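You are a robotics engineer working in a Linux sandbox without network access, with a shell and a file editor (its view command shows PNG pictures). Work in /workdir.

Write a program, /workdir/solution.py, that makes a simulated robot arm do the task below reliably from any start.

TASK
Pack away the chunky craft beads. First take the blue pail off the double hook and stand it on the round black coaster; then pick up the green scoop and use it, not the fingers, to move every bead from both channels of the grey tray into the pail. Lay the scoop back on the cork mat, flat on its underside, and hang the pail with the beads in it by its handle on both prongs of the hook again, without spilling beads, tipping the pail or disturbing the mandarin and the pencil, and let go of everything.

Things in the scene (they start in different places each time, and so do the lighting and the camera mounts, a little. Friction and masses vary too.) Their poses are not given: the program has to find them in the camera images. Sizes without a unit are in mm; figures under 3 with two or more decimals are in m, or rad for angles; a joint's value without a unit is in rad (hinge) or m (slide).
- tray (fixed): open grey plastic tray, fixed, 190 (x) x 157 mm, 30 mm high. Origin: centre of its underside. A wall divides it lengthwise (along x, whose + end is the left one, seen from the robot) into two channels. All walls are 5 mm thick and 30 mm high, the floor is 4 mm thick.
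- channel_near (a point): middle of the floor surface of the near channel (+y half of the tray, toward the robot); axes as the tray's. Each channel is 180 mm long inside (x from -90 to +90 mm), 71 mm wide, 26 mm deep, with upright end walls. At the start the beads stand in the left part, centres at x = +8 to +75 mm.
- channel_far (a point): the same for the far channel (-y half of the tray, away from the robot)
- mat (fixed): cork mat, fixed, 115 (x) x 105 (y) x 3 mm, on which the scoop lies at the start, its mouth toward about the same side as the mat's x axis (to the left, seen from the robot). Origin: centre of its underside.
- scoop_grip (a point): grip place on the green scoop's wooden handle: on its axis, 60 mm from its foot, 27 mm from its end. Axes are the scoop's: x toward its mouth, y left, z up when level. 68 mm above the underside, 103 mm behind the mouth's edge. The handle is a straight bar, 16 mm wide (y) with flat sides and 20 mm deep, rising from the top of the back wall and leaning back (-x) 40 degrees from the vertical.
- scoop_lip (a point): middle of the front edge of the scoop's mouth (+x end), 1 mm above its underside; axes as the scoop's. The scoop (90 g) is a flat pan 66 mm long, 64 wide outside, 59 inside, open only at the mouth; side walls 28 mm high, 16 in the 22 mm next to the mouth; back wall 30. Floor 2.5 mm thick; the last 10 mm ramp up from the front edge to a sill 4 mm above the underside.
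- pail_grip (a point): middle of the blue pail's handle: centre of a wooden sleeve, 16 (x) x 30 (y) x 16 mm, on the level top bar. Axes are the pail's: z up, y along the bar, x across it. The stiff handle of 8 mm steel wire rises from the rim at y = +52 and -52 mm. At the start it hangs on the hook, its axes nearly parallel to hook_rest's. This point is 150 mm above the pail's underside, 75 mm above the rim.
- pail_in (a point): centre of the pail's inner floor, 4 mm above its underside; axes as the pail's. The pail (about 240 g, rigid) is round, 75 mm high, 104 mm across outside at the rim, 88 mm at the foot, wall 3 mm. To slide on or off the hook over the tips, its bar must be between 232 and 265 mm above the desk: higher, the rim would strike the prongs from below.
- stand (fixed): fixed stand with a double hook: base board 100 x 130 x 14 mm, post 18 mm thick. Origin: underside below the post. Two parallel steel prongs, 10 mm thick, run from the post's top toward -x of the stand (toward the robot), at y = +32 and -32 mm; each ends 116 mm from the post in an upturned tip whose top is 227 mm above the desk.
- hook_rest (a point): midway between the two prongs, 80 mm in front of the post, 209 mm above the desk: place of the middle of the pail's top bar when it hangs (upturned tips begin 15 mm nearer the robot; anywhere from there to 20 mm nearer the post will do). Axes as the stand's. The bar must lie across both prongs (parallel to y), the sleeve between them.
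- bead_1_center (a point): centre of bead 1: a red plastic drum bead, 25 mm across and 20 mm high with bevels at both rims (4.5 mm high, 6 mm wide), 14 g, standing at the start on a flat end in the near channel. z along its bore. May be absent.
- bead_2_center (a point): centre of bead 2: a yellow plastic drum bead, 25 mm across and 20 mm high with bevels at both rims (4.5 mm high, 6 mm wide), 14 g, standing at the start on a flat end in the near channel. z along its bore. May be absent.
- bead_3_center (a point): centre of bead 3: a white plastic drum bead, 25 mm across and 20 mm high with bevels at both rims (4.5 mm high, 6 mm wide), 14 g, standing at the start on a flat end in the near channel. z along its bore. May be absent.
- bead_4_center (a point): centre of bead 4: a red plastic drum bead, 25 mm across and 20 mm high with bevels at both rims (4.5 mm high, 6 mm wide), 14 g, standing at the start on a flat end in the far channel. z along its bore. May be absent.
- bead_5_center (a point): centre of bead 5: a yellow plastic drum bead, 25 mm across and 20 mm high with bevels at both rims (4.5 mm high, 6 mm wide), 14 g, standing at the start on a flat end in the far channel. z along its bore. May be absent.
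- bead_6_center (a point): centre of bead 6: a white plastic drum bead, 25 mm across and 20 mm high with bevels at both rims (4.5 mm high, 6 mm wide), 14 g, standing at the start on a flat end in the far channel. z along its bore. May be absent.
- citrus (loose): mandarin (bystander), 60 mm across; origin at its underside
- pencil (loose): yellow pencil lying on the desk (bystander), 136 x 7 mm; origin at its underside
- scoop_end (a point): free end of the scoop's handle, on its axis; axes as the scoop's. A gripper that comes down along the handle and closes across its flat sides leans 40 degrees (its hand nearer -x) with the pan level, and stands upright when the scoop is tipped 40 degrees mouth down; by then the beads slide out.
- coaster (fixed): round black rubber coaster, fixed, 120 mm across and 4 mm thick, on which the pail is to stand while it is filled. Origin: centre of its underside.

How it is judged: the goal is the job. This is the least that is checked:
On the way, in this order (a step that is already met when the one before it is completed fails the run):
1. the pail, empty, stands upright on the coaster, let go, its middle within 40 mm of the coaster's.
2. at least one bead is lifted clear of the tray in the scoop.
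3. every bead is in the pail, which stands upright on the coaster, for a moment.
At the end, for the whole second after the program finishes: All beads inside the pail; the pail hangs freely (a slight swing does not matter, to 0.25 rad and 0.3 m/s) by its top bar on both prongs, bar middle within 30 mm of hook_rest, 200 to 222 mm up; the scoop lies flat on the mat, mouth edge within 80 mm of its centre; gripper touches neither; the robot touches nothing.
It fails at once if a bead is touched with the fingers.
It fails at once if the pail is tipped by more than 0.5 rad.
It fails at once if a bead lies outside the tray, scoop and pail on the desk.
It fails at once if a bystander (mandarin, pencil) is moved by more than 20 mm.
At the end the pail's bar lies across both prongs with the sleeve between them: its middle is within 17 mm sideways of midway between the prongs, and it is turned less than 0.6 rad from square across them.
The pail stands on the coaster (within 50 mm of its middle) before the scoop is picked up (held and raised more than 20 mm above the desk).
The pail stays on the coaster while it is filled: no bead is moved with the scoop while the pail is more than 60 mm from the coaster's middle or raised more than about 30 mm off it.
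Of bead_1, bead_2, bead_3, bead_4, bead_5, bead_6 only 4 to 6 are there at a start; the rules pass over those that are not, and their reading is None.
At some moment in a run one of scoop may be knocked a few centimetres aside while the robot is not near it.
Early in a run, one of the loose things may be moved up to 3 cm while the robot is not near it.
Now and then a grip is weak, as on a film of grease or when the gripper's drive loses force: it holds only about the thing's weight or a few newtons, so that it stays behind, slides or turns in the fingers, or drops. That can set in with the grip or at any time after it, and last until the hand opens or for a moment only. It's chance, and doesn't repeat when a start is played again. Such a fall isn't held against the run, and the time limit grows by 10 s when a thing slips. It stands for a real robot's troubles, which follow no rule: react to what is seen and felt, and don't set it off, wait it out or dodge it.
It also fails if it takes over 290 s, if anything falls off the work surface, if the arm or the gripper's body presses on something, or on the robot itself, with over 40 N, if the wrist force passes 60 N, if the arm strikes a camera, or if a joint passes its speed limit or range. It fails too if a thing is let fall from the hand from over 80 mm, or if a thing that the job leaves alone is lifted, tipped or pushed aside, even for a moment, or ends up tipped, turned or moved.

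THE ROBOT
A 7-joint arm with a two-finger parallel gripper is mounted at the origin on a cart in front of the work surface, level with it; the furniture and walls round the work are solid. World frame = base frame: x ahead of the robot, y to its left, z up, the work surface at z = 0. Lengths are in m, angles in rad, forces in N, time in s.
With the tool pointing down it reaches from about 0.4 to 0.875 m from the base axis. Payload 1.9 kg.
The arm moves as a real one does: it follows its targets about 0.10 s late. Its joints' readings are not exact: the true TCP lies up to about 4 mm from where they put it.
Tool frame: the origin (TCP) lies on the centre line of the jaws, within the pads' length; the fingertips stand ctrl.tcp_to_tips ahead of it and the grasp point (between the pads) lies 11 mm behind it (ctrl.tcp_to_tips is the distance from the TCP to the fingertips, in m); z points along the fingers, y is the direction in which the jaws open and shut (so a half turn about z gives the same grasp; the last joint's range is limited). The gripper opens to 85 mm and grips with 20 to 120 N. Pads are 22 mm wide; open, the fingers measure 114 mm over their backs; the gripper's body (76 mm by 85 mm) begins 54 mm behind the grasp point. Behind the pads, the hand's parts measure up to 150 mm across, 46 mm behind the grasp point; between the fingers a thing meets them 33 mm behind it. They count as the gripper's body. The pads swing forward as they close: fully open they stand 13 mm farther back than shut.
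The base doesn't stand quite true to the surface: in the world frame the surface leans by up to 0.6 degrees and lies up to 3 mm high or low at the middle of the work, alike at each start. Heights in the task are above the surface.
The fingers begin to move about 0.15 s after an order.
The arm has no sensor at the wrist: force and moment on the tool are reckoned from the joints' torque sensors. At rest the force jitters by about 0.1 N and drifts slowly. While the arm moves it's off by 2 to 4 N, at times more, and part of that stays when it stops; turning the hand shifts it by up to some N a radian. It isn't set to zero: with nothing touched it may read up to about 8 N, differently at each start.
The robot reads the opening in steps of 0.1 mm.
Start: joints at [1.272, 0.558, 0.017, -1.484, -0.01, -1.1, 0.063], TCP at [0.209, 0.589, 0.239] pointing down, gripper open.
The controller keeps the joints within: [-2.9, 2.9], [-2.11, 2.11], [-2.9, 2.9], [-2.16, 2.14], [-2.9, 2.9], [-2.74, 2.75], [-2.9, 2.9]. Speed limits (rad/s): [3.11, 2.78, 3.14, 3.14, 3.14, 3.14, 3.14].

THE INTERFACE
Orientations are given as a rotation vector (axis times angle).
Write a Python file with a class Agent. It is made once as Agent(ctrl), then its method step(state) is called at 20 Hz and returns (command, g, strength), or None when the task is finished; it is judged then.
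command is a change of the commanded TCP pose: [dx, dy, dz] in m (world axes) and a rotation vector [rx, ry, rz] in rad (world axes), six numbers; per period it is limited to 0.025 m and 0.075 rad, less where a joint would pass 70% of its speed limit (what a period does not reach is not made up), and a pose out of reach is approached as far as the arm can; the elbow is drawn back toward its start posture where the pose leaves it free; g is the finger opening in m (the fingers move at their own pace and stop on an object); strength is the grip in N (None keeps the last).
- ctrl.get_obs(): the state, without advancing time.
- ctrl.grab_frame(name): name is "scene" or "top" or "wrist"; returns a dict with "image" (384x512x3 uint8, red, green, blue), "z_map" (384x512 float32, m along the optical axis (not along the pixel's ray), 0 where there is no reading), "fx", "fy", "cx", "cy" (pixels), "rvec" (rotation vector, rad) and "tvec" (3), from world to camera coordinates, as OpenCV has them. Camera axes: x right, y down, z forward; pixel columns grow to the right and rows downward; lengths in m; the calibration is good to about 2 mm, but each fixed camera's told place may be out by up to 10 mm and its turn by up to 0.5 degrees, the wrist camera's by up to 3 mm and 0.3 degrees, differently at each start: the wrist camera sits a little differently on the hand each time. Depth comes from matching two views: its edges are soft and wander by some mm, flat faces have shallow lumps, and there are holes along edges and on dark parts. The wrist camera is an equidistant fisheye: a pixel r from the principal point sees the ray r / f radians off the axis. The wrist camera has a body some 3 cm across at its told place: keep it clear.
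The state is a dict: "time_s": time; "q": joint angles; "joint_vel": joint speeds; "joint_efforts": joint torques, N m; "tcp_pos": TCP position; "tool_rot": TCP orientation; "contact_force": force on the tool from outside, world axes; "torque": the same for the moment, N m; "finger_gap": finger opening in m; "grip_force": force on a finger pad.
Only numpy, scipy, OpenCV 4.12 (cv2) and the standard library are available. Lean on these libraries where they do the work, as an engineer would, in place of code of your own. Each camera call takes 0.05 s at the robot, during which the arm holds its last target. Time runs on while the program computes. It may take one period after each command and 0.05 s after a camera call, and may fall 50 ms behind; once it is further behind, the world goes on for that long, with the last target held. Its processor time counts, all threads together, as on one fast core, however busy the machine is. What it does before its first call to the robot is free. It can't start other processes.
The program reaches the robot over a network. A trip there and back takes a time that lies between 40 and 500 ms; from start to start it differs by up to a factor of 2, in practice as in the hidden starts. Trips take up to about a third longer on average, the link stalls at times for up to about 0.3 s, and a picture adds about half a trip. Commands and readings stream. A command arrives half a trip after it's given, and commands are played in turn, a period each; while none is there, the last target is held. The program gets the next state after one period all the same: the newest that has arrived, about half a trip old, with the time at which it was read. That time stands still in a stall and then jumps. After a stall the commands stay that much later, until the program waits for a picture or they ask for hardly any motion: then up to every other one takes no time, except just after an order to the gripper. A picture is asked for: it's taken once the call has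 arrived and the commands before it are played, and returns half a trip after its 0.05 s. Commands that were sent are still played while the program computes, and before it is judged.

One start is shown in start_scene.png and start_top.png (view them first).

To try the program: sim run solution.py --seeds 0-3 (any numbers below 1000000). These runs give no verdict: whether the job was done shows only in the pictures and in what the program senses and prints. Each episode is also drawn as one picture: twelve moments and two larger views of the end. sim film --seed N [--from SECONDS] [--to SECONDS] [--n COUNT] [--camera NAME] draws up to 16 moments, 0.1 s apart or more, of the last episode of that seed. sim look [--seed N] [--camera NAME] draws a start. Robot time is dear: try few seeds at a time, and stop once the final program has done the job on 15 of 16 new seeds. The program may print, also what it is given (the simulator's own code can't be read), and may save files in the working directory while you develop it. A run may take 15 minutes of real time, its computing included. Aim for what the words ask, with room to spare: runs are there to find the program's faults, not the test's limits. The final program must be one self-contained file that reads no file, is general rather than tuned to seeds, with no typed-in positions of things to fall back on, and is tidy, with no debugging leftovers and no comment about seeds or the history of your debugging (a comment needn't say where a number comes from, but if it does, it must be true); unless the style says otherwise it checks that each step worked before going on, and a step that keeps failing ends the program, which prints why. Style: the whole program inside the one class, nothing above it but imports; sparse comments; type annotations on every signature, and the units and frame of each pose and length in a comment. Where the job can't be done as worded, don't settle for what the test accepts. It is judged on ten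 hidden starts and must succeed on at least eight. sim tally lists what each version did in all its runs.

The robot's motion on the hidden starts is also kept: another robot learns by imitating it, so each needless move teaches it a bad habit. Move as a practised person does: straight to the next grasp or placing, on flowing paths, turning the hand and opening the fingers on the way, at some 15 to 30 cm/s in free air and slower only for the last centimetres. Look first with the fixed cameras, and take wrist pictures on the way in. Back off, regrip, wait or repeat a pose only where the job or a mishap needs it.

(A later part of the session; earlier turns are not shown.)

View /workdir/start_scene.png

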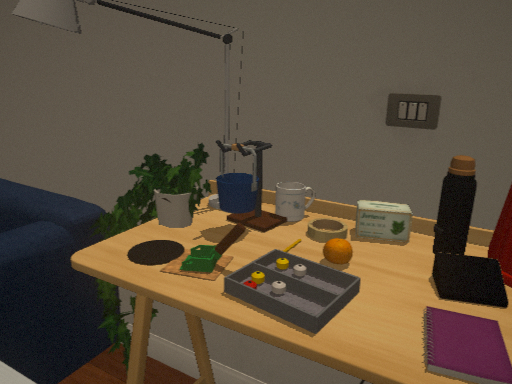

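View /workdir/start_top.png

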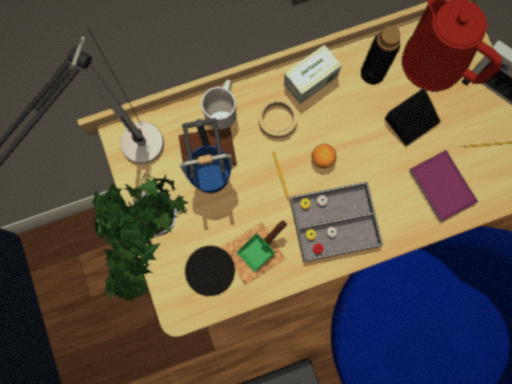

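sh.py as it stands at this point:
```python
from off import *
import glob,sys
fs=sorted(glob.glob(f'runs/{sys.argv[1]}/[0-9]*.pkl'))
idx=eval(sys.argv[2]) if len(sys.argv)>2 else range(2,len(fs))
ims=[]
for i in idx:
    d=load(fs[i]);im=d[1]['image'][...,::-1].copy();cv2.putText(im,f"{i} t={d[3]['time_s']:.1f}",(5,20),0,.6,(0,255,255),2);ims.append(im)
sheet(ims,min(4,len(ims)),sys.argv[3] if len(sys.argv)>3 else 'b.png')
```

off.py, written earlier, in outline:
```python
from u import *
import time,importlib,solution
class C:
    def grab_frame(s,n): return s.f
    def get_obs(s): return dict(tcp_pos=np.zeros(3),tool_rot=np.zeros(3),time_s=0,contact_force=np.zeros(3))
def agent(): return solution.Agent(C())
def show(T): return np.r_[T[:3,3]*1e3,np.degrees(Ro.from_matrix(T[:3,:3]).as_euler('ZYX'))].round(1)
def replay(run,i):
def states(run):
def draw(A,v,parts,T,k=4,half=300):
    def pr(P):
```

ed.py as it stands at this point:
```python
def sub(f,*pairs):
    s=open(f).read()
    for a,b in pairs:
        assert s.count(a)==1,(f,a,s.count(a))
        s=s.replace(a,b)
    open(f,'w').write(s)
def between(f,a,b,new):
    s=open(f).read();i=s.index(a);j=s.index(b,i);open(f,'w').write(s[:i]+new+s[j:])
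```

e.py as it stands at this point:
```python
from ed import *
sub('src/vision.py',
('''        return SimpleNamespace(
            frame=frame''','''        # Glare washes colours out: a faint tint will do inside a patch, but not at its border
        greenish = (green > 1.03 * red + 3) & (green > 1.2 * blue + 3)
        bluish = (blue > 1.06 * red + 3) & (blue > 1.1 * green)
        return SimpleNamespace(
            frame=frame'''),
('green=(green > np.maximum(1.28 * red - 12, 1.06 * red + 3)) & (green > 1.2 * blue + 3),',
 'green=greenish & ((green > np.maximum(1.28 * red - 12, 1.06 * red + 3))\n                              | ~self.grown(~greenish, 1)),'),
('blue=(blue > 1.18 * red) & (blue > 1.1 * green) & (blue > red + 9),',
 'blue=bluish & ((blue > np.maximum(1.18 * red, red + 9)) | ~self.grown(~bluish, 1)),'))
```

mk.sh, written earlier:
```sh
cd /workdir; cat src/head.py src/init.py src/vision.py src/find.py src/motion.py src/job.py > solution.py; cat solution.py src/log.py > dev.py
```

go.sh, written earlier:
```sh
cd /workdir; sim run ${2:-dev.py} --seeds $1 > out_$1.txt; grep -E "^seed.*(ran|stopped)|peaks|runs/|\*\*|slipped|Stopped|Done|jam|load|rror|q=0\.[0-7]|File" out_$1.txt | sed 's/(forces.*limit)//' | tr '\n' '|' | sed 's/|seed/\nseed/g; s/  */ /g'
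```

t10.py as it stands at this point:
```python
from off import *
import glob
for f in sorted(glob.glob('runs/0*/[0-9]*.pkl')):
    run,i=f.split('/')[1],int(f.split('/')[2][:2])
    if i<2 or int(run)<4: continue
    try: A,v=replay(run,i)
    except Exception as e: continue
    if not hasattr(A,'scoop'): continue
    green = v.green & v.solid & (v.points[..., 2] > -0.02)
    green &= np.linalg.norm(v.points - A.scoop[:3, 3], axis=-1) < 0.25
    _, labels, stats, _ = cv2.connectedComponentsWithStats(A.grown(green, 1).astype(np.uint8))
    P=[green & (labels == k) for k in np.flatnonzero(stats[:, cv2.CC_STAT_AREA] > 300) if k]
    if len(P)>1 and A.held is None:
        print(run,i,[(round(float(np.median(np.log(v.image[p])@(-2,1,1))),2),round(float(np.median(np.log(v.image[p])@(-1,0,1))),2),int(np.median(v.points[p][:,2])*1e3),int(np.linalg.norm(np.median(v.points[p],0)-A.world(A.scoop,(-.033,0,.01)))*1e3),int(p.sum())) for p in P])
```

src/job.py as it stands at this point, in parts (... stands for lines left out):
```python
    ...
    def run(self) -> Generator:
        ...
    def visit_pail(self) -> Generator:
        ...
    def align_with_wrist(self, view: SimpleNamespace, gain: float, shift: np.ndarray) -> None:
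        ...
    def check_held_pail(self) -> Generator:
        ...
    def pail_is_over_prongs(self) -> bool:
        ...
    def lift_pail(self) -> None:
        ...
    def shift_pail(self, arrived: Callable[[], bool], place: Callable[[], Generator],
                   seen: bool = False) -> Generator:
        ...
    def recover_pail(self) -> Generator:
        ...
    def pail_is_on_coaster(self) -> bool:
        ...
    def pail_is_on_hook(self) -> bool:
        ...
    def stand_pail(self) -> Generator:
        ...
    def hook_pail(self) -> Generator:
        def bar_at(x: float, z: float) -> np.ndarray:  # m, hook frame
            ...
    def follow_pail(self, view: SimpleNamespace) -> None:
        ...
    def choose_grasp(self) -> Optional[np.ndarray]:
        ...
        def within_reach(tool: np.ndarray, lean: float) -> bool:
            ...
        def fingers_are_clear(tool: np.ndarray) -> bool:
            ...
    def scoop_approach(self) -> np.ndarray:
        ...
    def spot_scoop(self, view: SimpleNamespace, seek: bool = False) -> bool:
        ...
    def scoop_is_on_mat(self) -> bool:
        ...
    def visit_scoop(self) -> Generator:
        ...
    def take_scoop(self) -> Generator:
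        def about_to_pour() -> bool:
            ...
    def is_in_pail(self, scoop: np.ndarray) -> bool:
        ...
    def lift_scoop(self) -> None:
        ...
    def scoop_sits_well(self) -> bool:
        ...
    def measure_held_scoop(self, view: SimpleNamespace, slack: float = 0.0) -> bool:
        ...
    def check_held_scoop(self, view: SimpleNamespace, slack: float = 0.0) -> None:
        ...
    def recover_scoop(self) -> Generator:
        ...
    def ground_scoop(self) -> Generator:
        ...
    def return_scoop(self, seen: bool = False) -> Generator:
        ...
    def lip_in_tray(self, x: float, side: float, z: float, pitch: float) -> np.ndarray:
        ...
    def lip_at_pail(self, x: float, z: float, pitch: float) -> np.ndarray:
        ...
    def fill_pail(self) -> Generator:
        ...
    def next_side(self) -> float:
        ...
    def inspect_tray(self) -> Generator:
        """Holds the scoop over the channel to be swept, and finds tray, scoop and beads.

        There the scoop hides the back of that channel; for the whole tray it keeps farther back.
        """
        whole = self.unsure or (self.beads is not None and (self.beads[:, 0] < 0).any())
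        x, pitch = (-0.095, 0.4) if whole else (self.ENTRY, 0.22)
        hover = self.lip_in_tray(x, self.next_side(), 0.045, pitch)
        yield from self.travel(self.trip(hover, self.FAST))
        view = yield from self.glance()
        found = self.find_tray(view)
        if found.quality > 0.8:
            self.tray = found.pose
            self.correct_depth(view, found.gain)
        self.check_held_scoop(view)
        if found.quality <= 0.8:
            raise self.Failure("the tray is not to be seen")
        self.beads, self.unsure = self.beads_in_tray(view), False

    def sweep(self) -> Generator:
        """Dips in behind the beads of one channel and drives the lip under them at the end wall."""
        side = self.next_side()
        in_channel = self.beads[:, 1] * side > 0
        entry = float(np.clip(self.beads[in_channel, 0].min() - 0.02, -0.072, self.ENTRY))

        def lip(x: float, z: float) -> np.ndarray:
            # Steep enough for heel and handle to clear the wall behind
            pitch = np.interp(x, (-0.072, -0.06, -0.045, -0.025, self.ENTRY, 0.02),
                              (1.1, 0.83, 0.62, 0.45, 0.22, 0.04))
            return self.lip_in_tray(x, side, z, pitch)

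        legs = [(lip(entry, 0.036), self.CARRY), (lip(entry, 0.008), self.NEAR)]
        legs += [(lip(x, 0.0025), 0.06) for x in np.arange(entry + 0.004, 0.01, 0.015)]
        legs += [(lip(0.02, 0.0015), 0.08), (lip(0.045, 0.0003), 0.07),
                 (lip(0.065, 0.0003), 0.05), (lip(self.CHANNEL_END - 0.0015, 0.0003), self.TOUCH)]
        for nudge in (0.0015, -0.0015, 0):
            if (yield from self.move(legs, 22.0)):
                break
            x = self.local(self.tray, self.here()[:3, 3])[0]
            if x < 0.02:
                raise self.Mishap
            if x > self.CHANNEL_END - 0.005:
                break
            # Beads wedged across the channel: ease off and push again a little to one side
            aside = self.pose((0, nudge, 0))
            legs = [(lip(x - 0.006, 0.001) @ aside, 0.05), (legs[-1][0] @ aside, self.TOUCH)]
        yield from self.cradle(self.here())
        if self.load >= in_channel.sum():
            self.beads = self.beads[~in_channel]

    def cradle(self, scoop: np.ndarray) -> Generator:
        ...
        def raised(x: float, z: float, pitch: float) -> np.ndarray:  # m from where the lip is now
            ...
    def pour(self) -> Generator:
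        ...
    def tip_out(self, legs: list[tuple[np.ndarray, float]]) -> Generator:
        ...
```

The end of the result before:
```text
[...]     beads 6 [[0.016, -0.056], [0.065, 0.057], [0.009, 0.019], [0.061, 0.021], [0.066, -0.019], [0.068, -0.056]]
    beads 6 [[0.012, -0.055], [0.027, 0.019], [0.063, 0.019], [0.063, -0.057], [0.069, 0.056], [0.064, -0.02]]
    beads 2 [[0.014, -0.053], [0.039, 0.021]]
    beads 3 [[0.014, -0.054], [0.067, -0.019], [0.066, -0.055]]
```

```bash
cd /workdir && grep -v held out_206.txt; cat tr.py; python3 tr.py 027 18.3 20.3; python3 tr.py 027 23.5 25.8; python3 sh.py 027 "[5,6,7,8,9,10,11,12]"
```

View /workdir/b.png

```text
seed 206: ran (71.14 s, 1.77 s of it while the program computed)
  peaks (forces smoothed over 0.04 s; joint_speed as a share of its limit): {'wrist_N': 46.79, 'joint_speed': 0.51}
  printed:
    /workdir/runs/027
    4.7 find_pail [713.7 -94.0 203.1 -6.6 1.2 0.1] d=[1.8 2.4 -5.9 -6.6 1.2 0.1] q=0.88
    4.7 find_hook [712.0 -95.1 205.1 -2.1 0.0 0.0] d=[-1.6 -1.3 1.9 4.4 -1.2 -0.2] q=1.00
    4.7 find_coaster [539.3 30.4 -4.3 0.0 0.0 0.0] d=[1.3 4.4 -4.3 0.0 0.0 0.0] q=0.99
    9.8 find_scoop [473.6 -73.4 1.5 105.6 -0.5 -0.0] d=[-3.1 0.8 -1.5 1.6 -0.5 -0.0] q=0.96
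    14.5 find_scoop [473.4 -67.4 1.8 104.8 -0.4 -0.4] d=[5.8 -1.4 0.2 -0.8 0.1 -0.4] q=1.00
    18.4 find_tray [499.7 -300.4 -8.5 96.9 -0.3 0.2] d=[3.8 1.9 -8.5 -0.9 -0.3 0.2] q=0.88
    beads 6 [[0.016, -0.056], [0.065, 0.057], [0.009, 0.019], [0.061, 0.021], [0.066, -0.019], [0.068, -0.056]]
    ** bump 19.5333 [ 12.8 -11.7  21.9]
    The scoop slipped or met something.
    23.5 find_tray [501.1 -300.8 -12.2 100.6 -0.5 0.2] d=[-0.5 -1.3 -3.7 3.7 -0.1 0.0] q=0.84
    beads 6 [[0.012, -0.055], [0.027, 0.019], [0.063, 0.019], [0.063, -0.057], [0.069, 0.056], [0.064, -0.02]]
    ** bump 25.2667 [ 0.9 -5.4 24.5]
    The scoop slipped or met something.
    29.2 find_tray [501.1 -300.4 -4.9 98.5 -0.6 0.3] d=[0.4 -0.0 7.3 -2.1 -0.1 0.0] q=0.99
    beads 2 [[0.014, -0.053], [0.039, 0.021]]
    39.4 find_tray [501.8 -302.4 -3.6 98.4 -0.5 0.2] d=[-2.0 -0.4 1.3 -0.1 0.1 -0.0] q=1.00
    beads 3 [[0.014, -0.054], [0.067, -0.019], [0.066, -0.055]]
    52.0 find_pail [536.3 30.1 151.7 -90.5 0.3 -0.4] d=[9.3 1.3 -0.9 5.8 0.1 -0.4] q=1.00
    52.0 find_scoop [536.3 -66.0 0.3 111.3 -1.3 4.9] d=[-15.2 -49.5 -4.0 14.5 -1.3 4.9] q=0.96
    55.2 find_scoop [534.5 -60.6 1.4 111.5 -1.7 3.1] d=[5.7 -0.2 1.0 0.2 -0.4 -1.8] q=1.00
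    62.1 find_pail [537.0 30.2 151.8 -90.8 0.6 -1.0] d=[-0.1 0.7 0.1 -0.3 0.3 -0.6] q=1.00
    69.5 find_pail [710.7 -93.2 202.4 -4.5 -0.9 -0.4] d=[-1.4 1.9 -2.7 -2.4 -0.9 -0.4] q=0.79
    69.5 find_scoop [484.9 -62.8 -0.5 96.4 -0.4 -0.6] d=[-5.9 1.1 -4.3 -0.5 -0.4 -0.6] q=0.92
    Done.
seed 206 drawn, picture: /workdir/pics/film_69_206.png
1 run
from off import *
import sys
A=agent()
for l in states(sys.argv[1]):
    s=l[0]
    if float(sys.argv[2])<=s['time_s']<=float(sys.argv[3]):
        H=l[2] if l[2] is not None else np.eye(4);T=A.from_rotvec(s['tcp_pos'],s['tool_rot'])@H
        print(f"{s['time_s']:.2f}",(A.local(l[4],T[:3,3])*1e3).round(1),(A.local(l[4],(l[1]@H)[:3,3])*1e3).round(1),(s['contact_force']@l[4][:3,:3]).round(1),round(s['finger_gap']*1e3,1),round(s['grip_force']))
18.48 [-20.1  36.6  58.6] [-19.   36.1  55.1] [ 2.2 -4.   1.2] 15.1 78
18.55 [-20.   36.7  58.2] [-18.4  36.4  52.5] [ 2.3 -4.1  0.9] 15.1 78
18.60 [-19.9  36.8  57.9] [-17.5  36.8  48.4] [ 2.5 -4.3  1. ] 15.1 78
18.65 [-19.8  36.8  57.7] [-16.6  37.2  43.2] [ 2.  -4.8  1.2] 15.1 78
18.68 [-19.8  36.9  57.6] [-15.8  37.6  37.4] [ 2.  -4.9  1.4] 15.1 78
18.73 [-19.8  36.9  57.6] [-15.3  37.9  31.9] [ 1.8 -4.8  1.5] 15.1 78
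18.79 [-19.7  36.9  57.4] [-15.  38.  27.] [ 1.4 -4.9  1.8] 15.1 78
18.84 [-19.7  36.9  57.3] [-14.9  38.   22.5] [ 0.8 -4.9  1.7] 15.1 78
18.88 [-19.7  36.9  57.1] [-14.7  38.   18.3] [ 1.  -4.   2.1] 15.1 78
18.95 [-22.   34.5  53.9] [-14.1  38.   14.6] [ 0.  -4.5  2. ] 15.1 78
19.00 [-21.7  33.9  49.5] [-13.2  38.   11.6] [ 1.  -4.   2.7] 15.1 78
19.02 [-21.2  34.1  47.7] [-11.6  38.    9.3] [ 0.9 -4.4  1.7] 15.1 78
19.10 [-18.7  36.8  37.6] [-9.6 38.   7.8] [ 2.  -3.9  2.9] 15.1 78
19.14 [-17.9  38.   32.5] [-7.1 38.   7. ] [ 0.8 -3.7  2.1] 15.1 78
19.18 [-17.4  38.6  28.8] [-4.4 38.   6.6] [ 1.8 -5.8  2.2] 15.1 78
19.23 [-17.2  38.4  23.7] [-1.3 38.   6.5] [ 0.7 -9.9  3.9] 15.1 78
19.28 [-16.5  37.9  18.7] [ 1.9 38.   6.4] [ 1.6 -9.5  3.2] 15.1 78
19.33 [-15.9  37.9  15.1] [ 5.3 38.   6.3] [  1.1 -12.7   2.8] 15.1 78
19.40 [-13.6  38.   10.9] [ 8.9 38.   6.1] [ -0.7 -13.8   4.1] 15.1 78
19.45 [-11.4  38.1   7.8] [12.7 38.   5.9] [ -7.4 -15.6  13.9] 15.1 80
19.49 [-8.7 38.4  6.5] [16.5 38.   5.7] [ -7.4 -12.9  15.8] 15.1 80
19.53 [-5.7 38.5  6.1] [ 9.  37.9  6.3] [-10.6 -15.   23.5] 15.1 81
19.60 [-1.5 38.7  6.1] [ 1.2 37.8  6.9] [-10.4 -13.9  24.4] 15.1 82
19.64 [ 1.1 38.7  6.1] [-6.6 37.7  7.7] [-10.9 -12.3  24.5] 15.1 82
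19.70 [ 4.9 38.8  6. ] [-6.6 37.7  7.7] [-11.  -12.9  24.4] 15.1 82
20.13 [-4.7 36.5  8.2] [-6.6 37.7  7.7] [ 0.3 -4.5  1.9] 15.1 78
20.19 [-5.3 36.6  8.1] [-6.6 37.7  7.7] [-0.7 -4.2  1.5] 15.1 78
20.24 [-5.2 36.9  7.9] [-6.6 37.7  7.7] [-0.3 -4.1  1.5] 15.1 78
20.29 [-5.2 37.2  7.8] [-6.6 37.7  7.7] [-0.5 -4.2  1.4] 15.1 78
23.63 [-94.6  43.9  57.3] [-90.1  45.   52.5] [ 0.1 -3.5  0.3] 15.1 79
23.70 [-93.9  44.3  56.1] [-87.   44.7  52. ] [-0.  -2.9  0.6] 15.1 79
23.77 [-93.3  44.6  55.1] [-81.6  44.2  51.1] [ 0.4 -2.6  0.4] 15.1 79
23.79 [-93.1  44.6  54.9] [-73.9  43.5  49.8] [ 0.5 -2.3  0.6] 15.1 79
23.84 [-92.8  44.7  54.5] [-64.4  42.6  48.2] [ 0.2 -2.7  0.4] 15.1 79
23.91 [-92.6  44.7  54.2] [-53.8  41.6  46.4] [ 0.1 -2.7  0.3] 15.1 79
23.95 [-92.4  44.7  54.1] [-43.3  40.7  44.6] [ 0.3 -2.9  0.5] 15.1 79
24.02 [-92.1  44.7  53.6] [-33.7  39.7  42.5] [ 0.2 -3.2  1.4] 15.1 79
24.07 [-91.3  45.3  52.9] [-25.8  39.   40. ] [-0.4 -4.   0.5] 15.1 79
24.12 [-87.9  47.8  52.1] [-20.1  38.5  36.9] [-0.5 -4.4  0.9] 15.1 79
24.16 [-82.4  48.7  51.2] [-16.8  38.2  33.2] [-1.2 -2.   1.1] 15.1 79
24.21 [-72.2  46.5  49.8] [-15.4  38.   29.1] [-0.7 -1.6  1.4] 15.1 79
24.27 [-58.3  43.   47.6] [-15.   38.   24.7] [-1.1 -4.1  1. ] 15.1 79
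24.30 [-50.3  41.2  46.1] [-14.8  38.   20.4] [-0.3 -3.3  0.6] 15.1 79
24.36 [-37.5  38.9  43.4] [-14.5  38.   16.5] [ 0.3 -2.5  2.8] 15.1 79
24.41 [-28.7  37.9  40.7] [-13.7  38.   13.1] [ 0.4 -2.5  1. ] 15.1 79
24.43 [-25.2  37.6  39.2] [-12.5  38.   10.4] [ 1.5 -2.6  2.1] 15.1 79
24.48 [-20.1  37.4  35.9] [-10.7  38.    8.5] [-0.5 -3.1  0.4] 15.1 79
24.56 [-15.9  38.2  31.5] [-8.5 38.   7.4] [-0.3 -3.   2.4] 15.1 79
24.62 [-14.   39.2  28.1] [-5.8 38.   6.8] [-1.  -2.1  3.3] 15.1 79
24.67 [-14.   38.8  24.2] [-2.9 38.   6.5] [ 0.3 -2.2  3.4] 15.1 79
24.71 [-14.   38.4  20.9] [ 0.2 38.   6.5] [ 0.4 -3.1  2.4] 15.1 79
24.75 [-13.7  38.3  17.9] [ 3.5 38.   6.4] [ 1.1 -2.5  3.1] 15.1 79
24.81 [-12.6  38.8  13.9] [ 7.  38.   6.2] [ 0.6 -3.8  2.9] 15.1 79
24.87 [-10.8  39.6  10.3] [10.7 38.   6.1] [-7.1 -4.7 21.4] 15.1 82
24.91 [-8.4 40.3  8.4] [14.5 38.   5.8] [-6.4 -4.1 18.7] 15.1 81
24.96 [-5.1 40.9  7.6] [18.4 38.   5.6] [-5.3 -4.5 12.6] 15.1 80
25.01 [-2.4 41.1  7.1] [22.1 38.   5.4] [-5.2 -3.7 19.7] 15.1 81
25.01 [-2.4 41.1  7.1] [25.7 38.   5.2] [-5.2 -3.7 19.7] 15.1 81
25.11 [ 3.3 40.9  7. ] [29.3 38.   5.1] [-5.3 -4.5 20.4] 15.1 81
25.14 [ 5.5 40.8  7. ] [32.8 38.   4.9] [-5.5 -4.3 20.2] 15.1 81
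25.18 [ 7.8 40.7  7. ] [36.2 38.   4.7] [-6.1 -4.6 20.3] 15.1 81
25.27 [14.6 40.5  6.6] [25.2 39.3  6.6] [-5.3 -2.7 24.5] 15.1 81
25.32 [18.2 40.3  5.6] [14.1 40.5  8.6] [-6.5 -3.9 20.7] 15.1 81
25.37 [21.6 40.2  5.6] [14.1 40.5  8.6] [-15.2  -4.3  48.6] 15.1 85
25.80 [20.7 40.4  6.9] [14.1 40.5  8.6] [ 3.5 -6.3  0.3] 15.1 78
```

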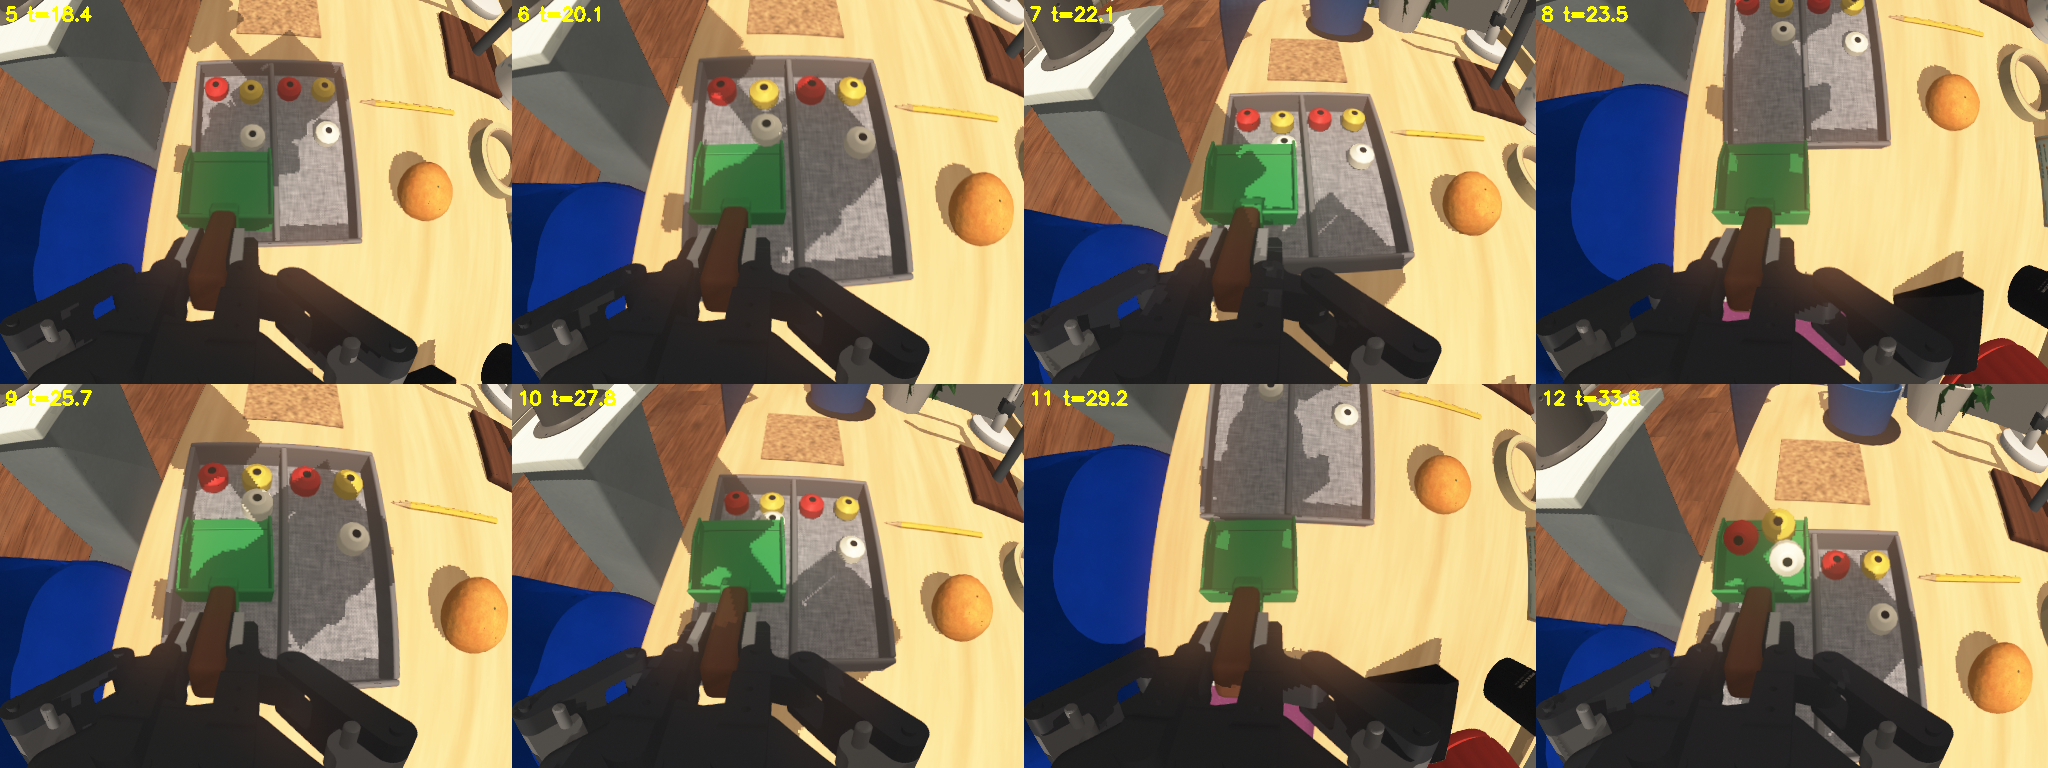

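```bash
cd /workdir && cat > t12.py <<'EOF'
from off import *
ims=[]
for r,i in (('027',5),('027',8),('027',11),('022',5)):
    A,v=replay(r,i);self=A;view=v
    hidden = self.hand_pixels(view) | self.grown(view.green, 4)
    x, y, z = np.moveaxis(self.local(self.tray, view.points), -1, 0)
    beyond = np.maximum(np.abs(x) - 0.095, np.abs(y) - 0.0785)
    low = view.solid & ~hidden & (np.abs(z) < 0.015)
    inside, around = low & (beyond < -0.015), low & (beyond > 0.015) & (beyond < 0.05)
    warmth = np.log(view.image[..., 0] / view.image[..., 2])
    print(np.percentile(warmth[inside],(5,50,95)),np.percentile(warmth[around],(5,50,95)),A.depth_gain)
    grey = warmth < (np.median(warmth[inside]) + np.median(warmth[around])) / 2
    im=v.frame['image'][...,::-1].copy();im[grey&~hidden]=(255,0,255)
    f=A.find_tray(v);print(show(f.pose),f.quality,f.gain)
    ims+=[cv2.resize(im[:300,100:400],(600,600)),draw(A,v,A.tray_shape.parts,f.pose,2)]
sheet(ims,4,'b.png')
EOF
python3 t12.py
```

View /workdir/b.png

```text
[0.1142 0.1355 0.2309] [0.4444 0.509  0.6517] 1.0126076716130223
[ 499.7 -300.4   -8.5   96.9   -0.3    0.2] 0.8756218905472637 1.007458367176467
[0.1139 0.1338 0.2019] [0.4487 0.5099 0.5999] 1.0201600714336196
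[ 501.1 -300.8  -12.2  100.6   -0.5    0.2] 0.84 1.0
[0.11   0.1282 0.1743] [0.4791 0.5324 0.6143] 1.0201600714336196
[ 501.1 -300.4   -4.9   98.5   -0.6    0.3] 0.994 0.996473349029945
[0.0247 0.0448 0.4105] [0.3973 0.5415 0.6212] 1.0205210115727597
[ 495.8 -320.6   -2.2   99.5   -0.5    0.3] 0.99 0.9930820464089184
```

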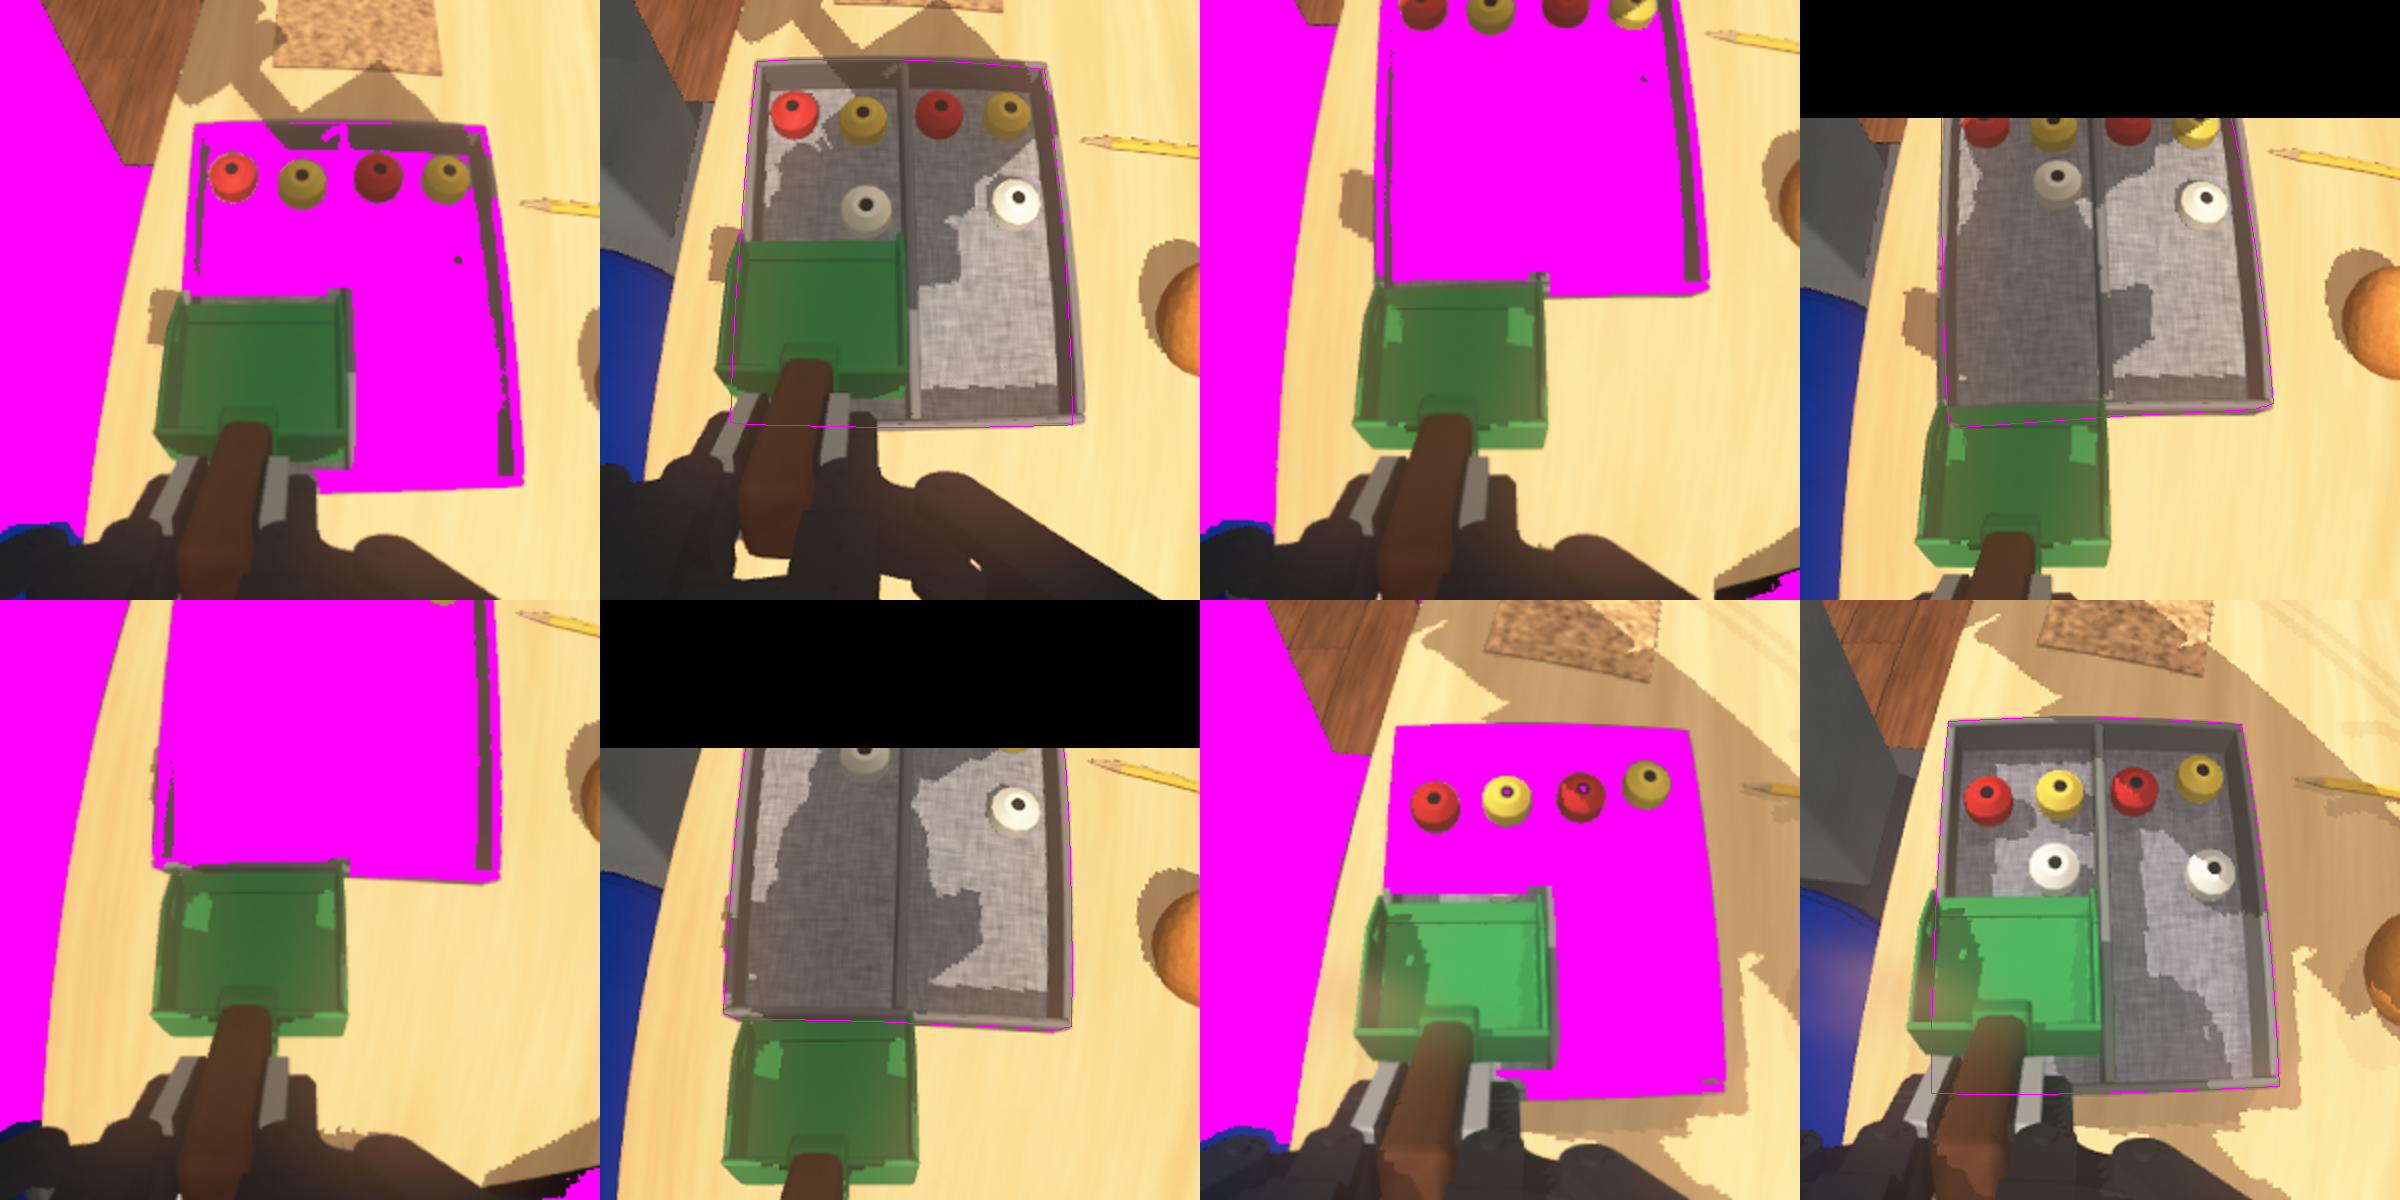

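```bash
cd /workdir && cp solution.py old_sol.py && cat > e.py <<'EOF'
from ed import *
sub('src/find.py',
('''        warmth = np.log(view.image[..., 0] / view.image[..., 2])
        grey = warmth < (np.median(warmth[inside]) + np.median(warmth[around])) / 2
''','''        # Glare gives the dark walls the desk's hue, but not its strength of colour
        red, _, blue = cv2.split(view.image)
        grey = np.zeros_like(hidden)
        for warmth in (np.log(red / blue), red - blue):
            grey |= warmth < (np.median(warmth[inside]) + np.percentile(warmth[around], 20)) / 2
'''))
EOF
python3 e.py; sh mk.sh; cat > t13.py <<'EOF'
from off import *
import off,old_sol,solution,glob
for f in sorted(glob.glob('runs/0*/[0-9]*.pkl')):
    run,i=f.split('/')[1],int(f.split('/')[2][:2])
    if i<2 or int(run)<4: continue
    R=[]
    for mod in (old_sol,solution):
        off.solution=mod;A,v=replay(run,i)
        if A.held is None: break
        T=A.here();q=A.local(A.tray,T[:3,3])
        if q[0]>0 or abs(q[1])>.05 or q[2]<.04: break
        R.append(A.find_tray(v))
    if R: print(run,i,int(q[0]*1e3),*[f"{show(r.pose)[:4]} q{r.quality:.2f} g{r.gain*A.depth_gain:.3f} |" for r in R],'mat',round(A.mat[2,3]*1e3,1),round(A.depth_gain,3))
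EOF
python3 t13.py; python3 t12.py
```

```text
005 5 -15 [ 500.9 -324.    -2.8   96.8] q1.00 g1.019 | [ 500.8 -324.7   -1.9   96.8] q1.00 g1.016 | mat -2.4 1.021
005 11 -95 [ 500.2 -323.4   -2.8   96.8] q1.00 g1.020 | [ 500.2 -324.5   -2.    96.7] q1.00 g1.017 | mat -2.4 1.018
006 6 -14 [ 502.3 -321.4   -3.2   85.9] q1.00 g1.005 | [ 502.1 -321.6   -2.4   85.9] q1.00 g1.003 | mat -0.5 1.001
006 9 -15 [ 501.9 -322.1   -3.    85.8] q1.00 g1.004 | [ 501.9 -322.7   -2.1   85.8] q1.00 g1.001 | mat -0.5 1.006
007 5 -15 [ 505.  -301.8   -5.1   93.1] q1.00 g1.013 | [ 504.8 -302.1   -4.6   93.1] q1.00 g1.011 | mat -3.3 1.013
007 8 -15 [ 504.6 -302.6   -5.    93.1] q1.00 g1.012 | [ 504.7 -302.8   -4.4   93.1] q1.00 g1.010 | mat -3.3 1.013
008 5 -15 [ 502.8 -316.7   -0.7   99.9] q1.00 g1.004 | [ 502.7 -317.1   -0.1  100. ] q1.00 g1.003 | mat -0.7 1.008
008 8 -15 [ 502.8 -317.3   -0.8  100. ] q1.00 g1.005 | [ 502.8 -317.5   -0.3  100. ] q0.99 g1.003 | mat -0.7 1.004
009 5 -14 [ 512.5 -309.8   -4.1   82.7] q1.00 g1.007 | [ 512.2 -310.4   -3.1   82.7] q1.00 g1.004 | mat -2.6 1.01
009 8 -14 [ 512.1 -309.8   -3.6   82.7] q1.00 g1.006 | [ 512.1 -310.5   -2.7   82.7] q1.00 g1.003 | mat -2.6 1.007
010 5 -15 [ 514.4 -317.6   -2.9   97.5] q1.00 g1.007 | [ 514.3 -318.2   -2.2   97.5] q1.00 g1.005 | mat -1.8 1.008
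010 8 -15 [ 514.4 -317.9   -2.6   97.4] q1.00 g1.006 | [ 514.4 -318.2   -2.3   97.5] q1.00 g1.005 | mat -1.8 1.007
011 5 -15 [ 502.1 -310.8   -2.1   94.9] q0.98 g1.014 | [ 502.  -311.1   -1.6   94.9] q1.00 g1.012 | mat -0.4 1.012
011 7 -6 [ 502.8 -309.5   -2.7   94.9] q0.95 g1.018 | [ 502.7 -310.2   -1.9   94.8] q1.00 g1.014 | mat -0.4 1.014
011 8 -95 [ 501.5 -308.7   -1.7   94.9] q1.00 g1.013 | [ 501.6 -310.3   -1.4   94.9] q1.00 g1.012 | mat -0.4 1.014
011 11 -15 [ 501.9 -311.2   -2.    94.9] q1.00 g1.013 | [ 502.  -311.5   -1.4   94.9] q1.00 g1.011 | mat -0.4 1.012
012 5 -15 [ 496.8 -306.9   -5.4   91.2] q1.00 g1.012 | [ 496.6 -307.5   -4.7   91.3] q1.00 g1.010 | mat -3.5 1.01
012 8 -15 [ 496.6 -307.7   -4.8   91.3] q1.00 g1.010 | [ 496.6 -307.9   -4.7   91.3] q1.00 g1.010 | mat -3.5 1.012
013 5 -15 [ 506.2 -312.9   -5.2   84.3] q1.00 g1.011 | [ 506.  -313.2   -4.4   84.3] q1.00 g1.008 | mat -4.3 1.01
013 8 -15 [ 506.  -313.2   -5.3   84.4] q1.00 g1.010 | [ 506.  -313.7   -4.3   84.3] q1.00 g1.007 | mat -4.3 1.011
014 9 -15 [ 513.4 -318.8   -1.3   88.1] q1.00 g1.016 | [ 513.3 -319.2   -0.7   88.1] q1.00 g1.014 | mat 0.8 1.014
014 12 -14 [ 513.1 -319.5   -1.    88.2] q1.00 g1.016 | [ 513.2 -319.7   -0.4   88.2] q1.00 g1.014 | mat 0.8 1.016
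015 7 -15 [ 505.6 -311.5   -1.8   89.3] q0.99 g1.017 | [ 505.5 -311.8   -1.3   89.2] q1.00 g1.015 | mat -1.4 1.018
015 10 -15 [ 505.3 -311.9   -1.7   89.3] q1.00 g1.016 | [ 505.2 -312.1   -1.4   89.3] q1.00 g1.014 | mat -1.4 1.017
016 5 -15 [ 502.3 -309.7   -3.6   93.3] q0.96 g1.018 | [ 502.4 -310.1   -2.7   93.4] q1.00 g1.016 | mat -0.7 1.012
017 5 -15 [ 508.3 -317.2   -2.8   92.3] q1.00 g1.014 | [ 508.1 -317.7   -1.9   92.2] q0.99 g1.012 | mat -2.6 1.019
018 5 -15 [ 503.6 -323.1   -2.8   93.1] q0.99 g1.009 | [ 503.6 -323.3   -2.3   93.1] q1.00 g1.008 | mat -1.8 1.01
018 8 -15 [ 503.3 -323.5   -2.7   93.1] q1.00 g1.009 | [ 503.5 -324.4   -1.5   93.1] q1.00 g1.004 | mat -1.8 1.009
019 5 -15 [ 502.4 -309.7   -3.7   93.4] q0.95 g1.018 | [ 502.4 -310.1   -2.7   93.4] q1.00 g1.016 | mat -0.7 1.012
020 5 -15 [ 508.4 -317.2   -2.9   92.3] q1.00 g1.015 | [ 508.2 -317.7   -2.    92.2] q0.99 g1.013 | mat -2.9 1.021
020 10 -14 [ 508.4 -317.    -2.2   92.3] q1.00 g1.012 | [ 508.3 -317.3   -1.6   92.3] q1.00 g1.010 | mat -1.5 1.015
020 13 -15 [ 508.2 -317.7   -1.8   92.4] q1.00 g1.011 | [ 508.3 -318.1   -1.2   92.4] q1.00 g1.009 | mat -1.5 1.012
021 5 -15 [ 502.3 -309.7   -3.4   93.2] q0.93 g1.017 | [ 502.4 -310.3   -2.7   93.5] q1.00 g1.016 | mat -1.3 1.014
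021 10 -95 [ 502.2 -309.9   -1.8   93.5] q1.00 g1.014 | [ 502.3 -310.    -1.6   93.5] q1.00 g1.013 | mat -1.3 1.017
022 5 -14 [ 495.8 -320.6   -2.2   99.5] q0.99 g1.013 | [ 495.9 -320.7   -1.6   99.4] q0.99 g1.013 | mat -3.2 1.021
022 8 -15 [ 495.6 -321.2   -1.5   99.4] q0.99 g1.011 | [ 495.9 -321.4   -1.2   99.5] q1.00 g1.009 | mat -3.2 1.013
023 5 -14 [ 498.8 -312.7   -4.    96.2] q0.95 g1.018 | [ 498.8 -313.3   -2.7   96. ] q1.00 g1.013 | mat -2.4 1.016
023 8 -14 [ 498.5 -314.1   -2.9   96. ] q1.00 g1.013 | [ 498.8 -314.2   -2.7   96.1] q1.00 g1.013 | mat -2.4 1.018
024 5 -15 [ 505.  -310.3   -2.2   86.3] q1.00 g1.007 | [ 504.9 -310.6   -1.8   86.2] q1.00 g1.006 | mat -0.8 1.004
024 8 -15 [ 504.8 -310.9   -1.9   86.2] q1.00 g1.006 | [ 504.7 -311.    -2.    86.3] q1.00 g1.006 | mat -0.8 1.007
025 5 -15 [ 495.4 -318.9   -1.8   85.1] q1.00 g1.003 | [ 495.3 -319.4   -1.1   85.1] q1.00 g1.001 | mat -0.7 1.002
025 8 -15 [ 495.3 -319.8   -1.5   85. ] q1.00 g1.001 | [ 495.4 -320.2   -1.1   85. ] q1.00 g0.999 | mat -0.7 1.003
026 5 -15 [ 494.5 -317.3   -3.    92.3] q1.00 g1.012 | [ 494.4 -317.5   -2.7   92.2] q1.00 g1.011 | mat -1.8 1.013
026 8 -14 [ 494.5 -317.2   -3.1   92.3] q1.00 g1.013 | [ 494.6 -317.8   -2.3   92.2] q1.00 g1.010 | mat -1.8 1.012
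027 5 -15 [ 499.7 -300.4   -8.5   96.9] q0.88 g1.020 | [ 502.1 -301.4   -3.4   98.3] q1.00 g1.013 | mat -1.7 1.013
027 7 -4 [ 503.  -299.9   -3.7   98.4] q0.94 g1.019 | [ 502.7 -301.    -2.3   98.3] q0.99 g1.013 | mat -1.7 1.02
027 8 -95 [ 501.1 -300.8  -12.2  100.6] q0.84 g1.020 | [ 501.3 -301.1   -4.    98.4] q1.00 g1.013 | mat -1.7 1.02
027 11 -95 [ 501.1 -300.4   -4.9   98.5] q0.99 g1.017 | [ 501.1 -301.4   -4.    98.4] q1.00 g1.013 | mat -1.7 1.02
027 14 -15 [ 501.8 -302.4   -3.6   98.4] q1.00 g1.013 | [ 502.  -302.4   -3.5   98.3] q1.00 g1.012 | mat -1.7 1.017
[0.1142 0.1355 0.2309] [0.4444 0.509  0.6517] 1.0126076716130223
[ 502.1 -301.4   -3.4   98.3   -0.4    0.2] 1.0 1.0003588417492335
[0.1139 0.1338 0.2019] [0.4487 0.5099 0.5999] 1.0201600714336196
[ 501.3 -301.1   -4.    98.4   -0.5    0.2] 1.0 0.9934643944334116
[0.11   0.1282 0.1743] [0.4791 0.5324 0.6143] 1.0201600714336196
[ 501.1 -301.4   -4.    98.4   -0.4    0.3] 0.998 0.993336741369683
[0.0247 0.0448 0.4105] [0.3973 0.5415 0.6212] 1.0205210115727597
[ 495.9 -320.7   -1.6   99.4   -0.5    0.3] 0.986 0.9926954296997177
```

```bash
cd /workdir && python3 - <<'EOF'
from off import *
A,v=replay('027',5);f=v.frame;print(f['fx'],f['cy'])
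for x in (-.085,-.095,-.105):
  for z in (.045,.065):
    for p in (.1,.2,.3):
        S=A.lip_in_tray(x,1,z,p);eye=S@np.linalg.inv(A.held)@np.linalg.inv(A.tool_in_camera)
        c=A.local(eye,A.world(A.tray,[(.095,.04,.03),(.078,-.06,.024)]));r=np.hypot(c[:,0],c[:,1]);row=c[:,1]/r*np.arctan2(r,c[:,2])*f['fy']+f['cy']
        e=A.local(A.tray,eye[:3,3]);l=A.local(A.tray,S[:3,3]);hid=l[0]+(l[0]-e[0])*(l[2]-.024)/(e[2]-l[2])
        print(x,z,p,row.round(),round(hid,3),e.round(3))
EOF
```

```text
297.3186396354542 192.95585506174208
-0.085 0.045 0.1 [27. 42.] -0.073 [-0.193  0.019  0.273]
-0.085 0.045 0.2 [15. 31.] -0.076 [-0.171  0.019  0.283]
-0.085 0.045 0.3 [ 4. 21.] -0.079 [-0.147  0.019  0.29 ]
-0.085 0.065 0.1 [39. 53.] -0.063 [-0.193  0.019  0.293]
-0.085 0.065 0.2 [26. 42.] -0.069 [-0.171  0.019  0.303]
-0.085 0.065 0.3 [15. 31.] -0.073 [-0.147  0.019  0.31 ]
-0.095 0.045 0.1 [22. 36.] -0.083 [-0.203  0.019  0.273]
-0.095 0.045 0.2 [10. 25.] -0.086 [-0.181  0.019  0.283]
-0.095 0.045 0.3 [-2. 14.] -0.089 [-0.157  0.019  0.29 ]
-0.095 0.065 0.1 [34. 47.] -0.073 [-0.203  0.019  0.293]
-0.095 0.065 0.2 [21. 36.] -0.079 [-0.181  0.019  0.303]
-0.095 0.065 0.3 [ 9. 24.] -0.083 [-0.157  0.019  0.31 ]
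-0.105 0.045 0.1 [17. 31.] -0.093 [-0.213  0.019  0.273]
-0.105 0.045 0.2 [ 4. 20.] -0.096 [-0.191  0.019  0.283]
-0.105 0.045 0.3 [-8.  8.] -0.099 [-0.167  0.019  0.29 ]
-0.105 0.065 0.1 [29. 42.] -0.083 [-0.213  0.019  0.293]
-0.105 0.065 0.2 [16. 30.] -0.089 [-0.191  0.019  0.303]
-0.105 0.065 0.3 [ 3. 18.] -0.093 [-0.167  0.019  0.31 ]
```

```bash
cd /workdir && python3 - <<'EOF'
from off import *
for s in range(8):
    d=load(f'data/start{s}.pkl');print([(-Ro.from_rotvec(d[c]['rvec']).inv().apply(d[c]['tvec'])).round(2) for c in ('scene','top')])
A,v=replay('027',5)
T=A.lip_in_tray(-.1,1,.05,.15)@np.linalg.inv(A.held);print([A.world(T,(0,0,-k)).round(2) for k in (0,.1,.2,.3,.4)])
EOF
cat > e.py <<'EOF'
from ed import *
sub('src/job.py',
('''        x, pitch = (-0.095, 0.4) if whole else (self.ENTRY, 0.22)
        hover = self.lip_in_tray(x, self.next_side(), 0.045, pitch)
''','''        hover = (self.lip_in_tray(-0.1, 1, 0.05, 0.15) if whole
                 else self.lip_in_tray(self.ENTRY, self.next_side(), 0.045, 0.22))
'''),
('''        legs = [(lip(entry, 0.036), self.CARRY), (lip(entry, 0.008), self.NEAR)]
''','''        above, descent = lip(entry, 0.045), self.NEAR
        if self.apart(above, self.here()) > 0.025 or self.angle_between(above, self.here()) > 0.15:
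            # The channel leaves too little room for the arm's lag after a long approach
            yield from self.travel([(above, self.LIFT)])
            descent = 0.05
        legs = [(lip(entry, 0.036), 2 * descent), (lip(entry, 0.008), descent)]
'''),
('''(lip(0.045, 0.0003), 0.07),
                 (lip(0.065, 0.0003), 0.05), (lip(self.CHANNEL_END - 0.0015, 0.0003), self.TOUCH)]''',
'''(lip(0.045, 0), 0.07), (lip(0.065, 0), 0.05),
                 (lip(self.CHANNEL_END - 0.0015, 0), self.TOUCH)]'''))
EOF
python3 e.py; sh mk.sh; cat dev.py > injH.py && cat >> injH.py <<'EOF'
B2=Agent
class Agent(B2):
    k=0
    def inspect_tray(s):
        s.k+=1
        if s.k==2: s.unsure=True
        yield from super().inspect_tray()
        if s.k==2: s.beads[0,0]=-0.075
EOF
sh go.sh 206 injH.py; echo; grep -E "beads|tray" out_206.txt
```

```text
[array([-0.09, -0.59,  0.38]), array([ 0.41, -0.07,  1.44])]
[array([-0.07, -0.57,  0.38]), array([ 0.41, -0.07,  1.43])]
[array([-0.08, -0.57,  0.39]), array([ 0.41, -0.08,  1.46])]
[array([-0.09, -0.58,  0.38]), array([ 0.4 , -0.08,  1.46])]
[array([-0.07, -0.56,  0.4 ]), array([ 0.41, -0.08,  1.43])]
[array([-0.08, -0.56,  0.38]), array([ 0.39, -0.08,  1.46])]
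[array([-0.07, -0.56,  0.4 ]), array([ 0.39, -0.1 ,  1.46])]
[array([-0.1 , -0.58,  0.37]), array([ 0.41, -0.07,  1.43])]
[array([ 0.49, -0.49,  0.13]), array([ 0.5 , -0.55,  0.22]), array([ 0.5, -0.6,  0.3]), array([ 0.51, -0.65,  0.39]), array([ 0.52, -0.7 ,  0.47])]
seed 206: ran (64.06 s, 1.38 s of it while the program computed)| peaks : {'wrist_N': 19.17, 'joint_speed': 0.51}| /workdir/runs/028| 18.4 held True load 0 [466.9 -324.9 52.2 97.6 12.3 -0.1] d=[-1.0 -0.3 1.0 -0.0 -0.3 -0.0] q=1.00| 22.6 held True load 3 [451.4 -221.7 51.9 98.5 -11.6 0.1] d=[-1.1 0.2 -0.6 0.0 1.0 -0.0] q=1.00| 25.7 held True load 0 [533.8 25.4 67.5 84.0 50.6 0.3] d=[-0.0 -0.0 -0.0 0.0 0.0 -0.0] q=1.00| 28.5 held True load 0 [479.6 -400.3 47.2 98.1 7.2 0.3] d=[1.5 0.2 0.0 0.0 -0.7 -0.0] q=1.00| 35.5 held True load 3 [521.5 -208.2 45.4 98.9 -12.2 0.8] d=[-1.2 0.1 0.5 0.0 0.6 -0.1] q=1.00| 38.6 held True load 0 [536.5 22.9 69.6 83.5 50.8 -0.1] d=[0.0 0.0 0.0 -0.0 0.0 -0.0] q=1.00| The scoop slipped or met something.| ** 55.30 weak: gap 0.0157 force 24, 0.25 s after grip| Done.|
    18.4 find_tray [502.1 -301.4 -3.5 98.3 -0.4 0.2] d=[2.4 -0.5 -3.5 0.5 -0.4 0.2] q=1.00
    beads 6 [[0.015, -0.054], [0.066, -0.018], [0.062, 0.022], [0.066, 0.058], [0.066, -0.055], [0.01, 0.02]]
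    28.5 find_tray [501.4 -301.0 -3.5 98.6 -0.5 0.2] d=[0.5 0.6 -0.0 0.3 -0.1 -0.0] q=1.00
    beads 3 [[0.065, -0.019], [0.064, -0.056], [0.014, -0.054]]
```

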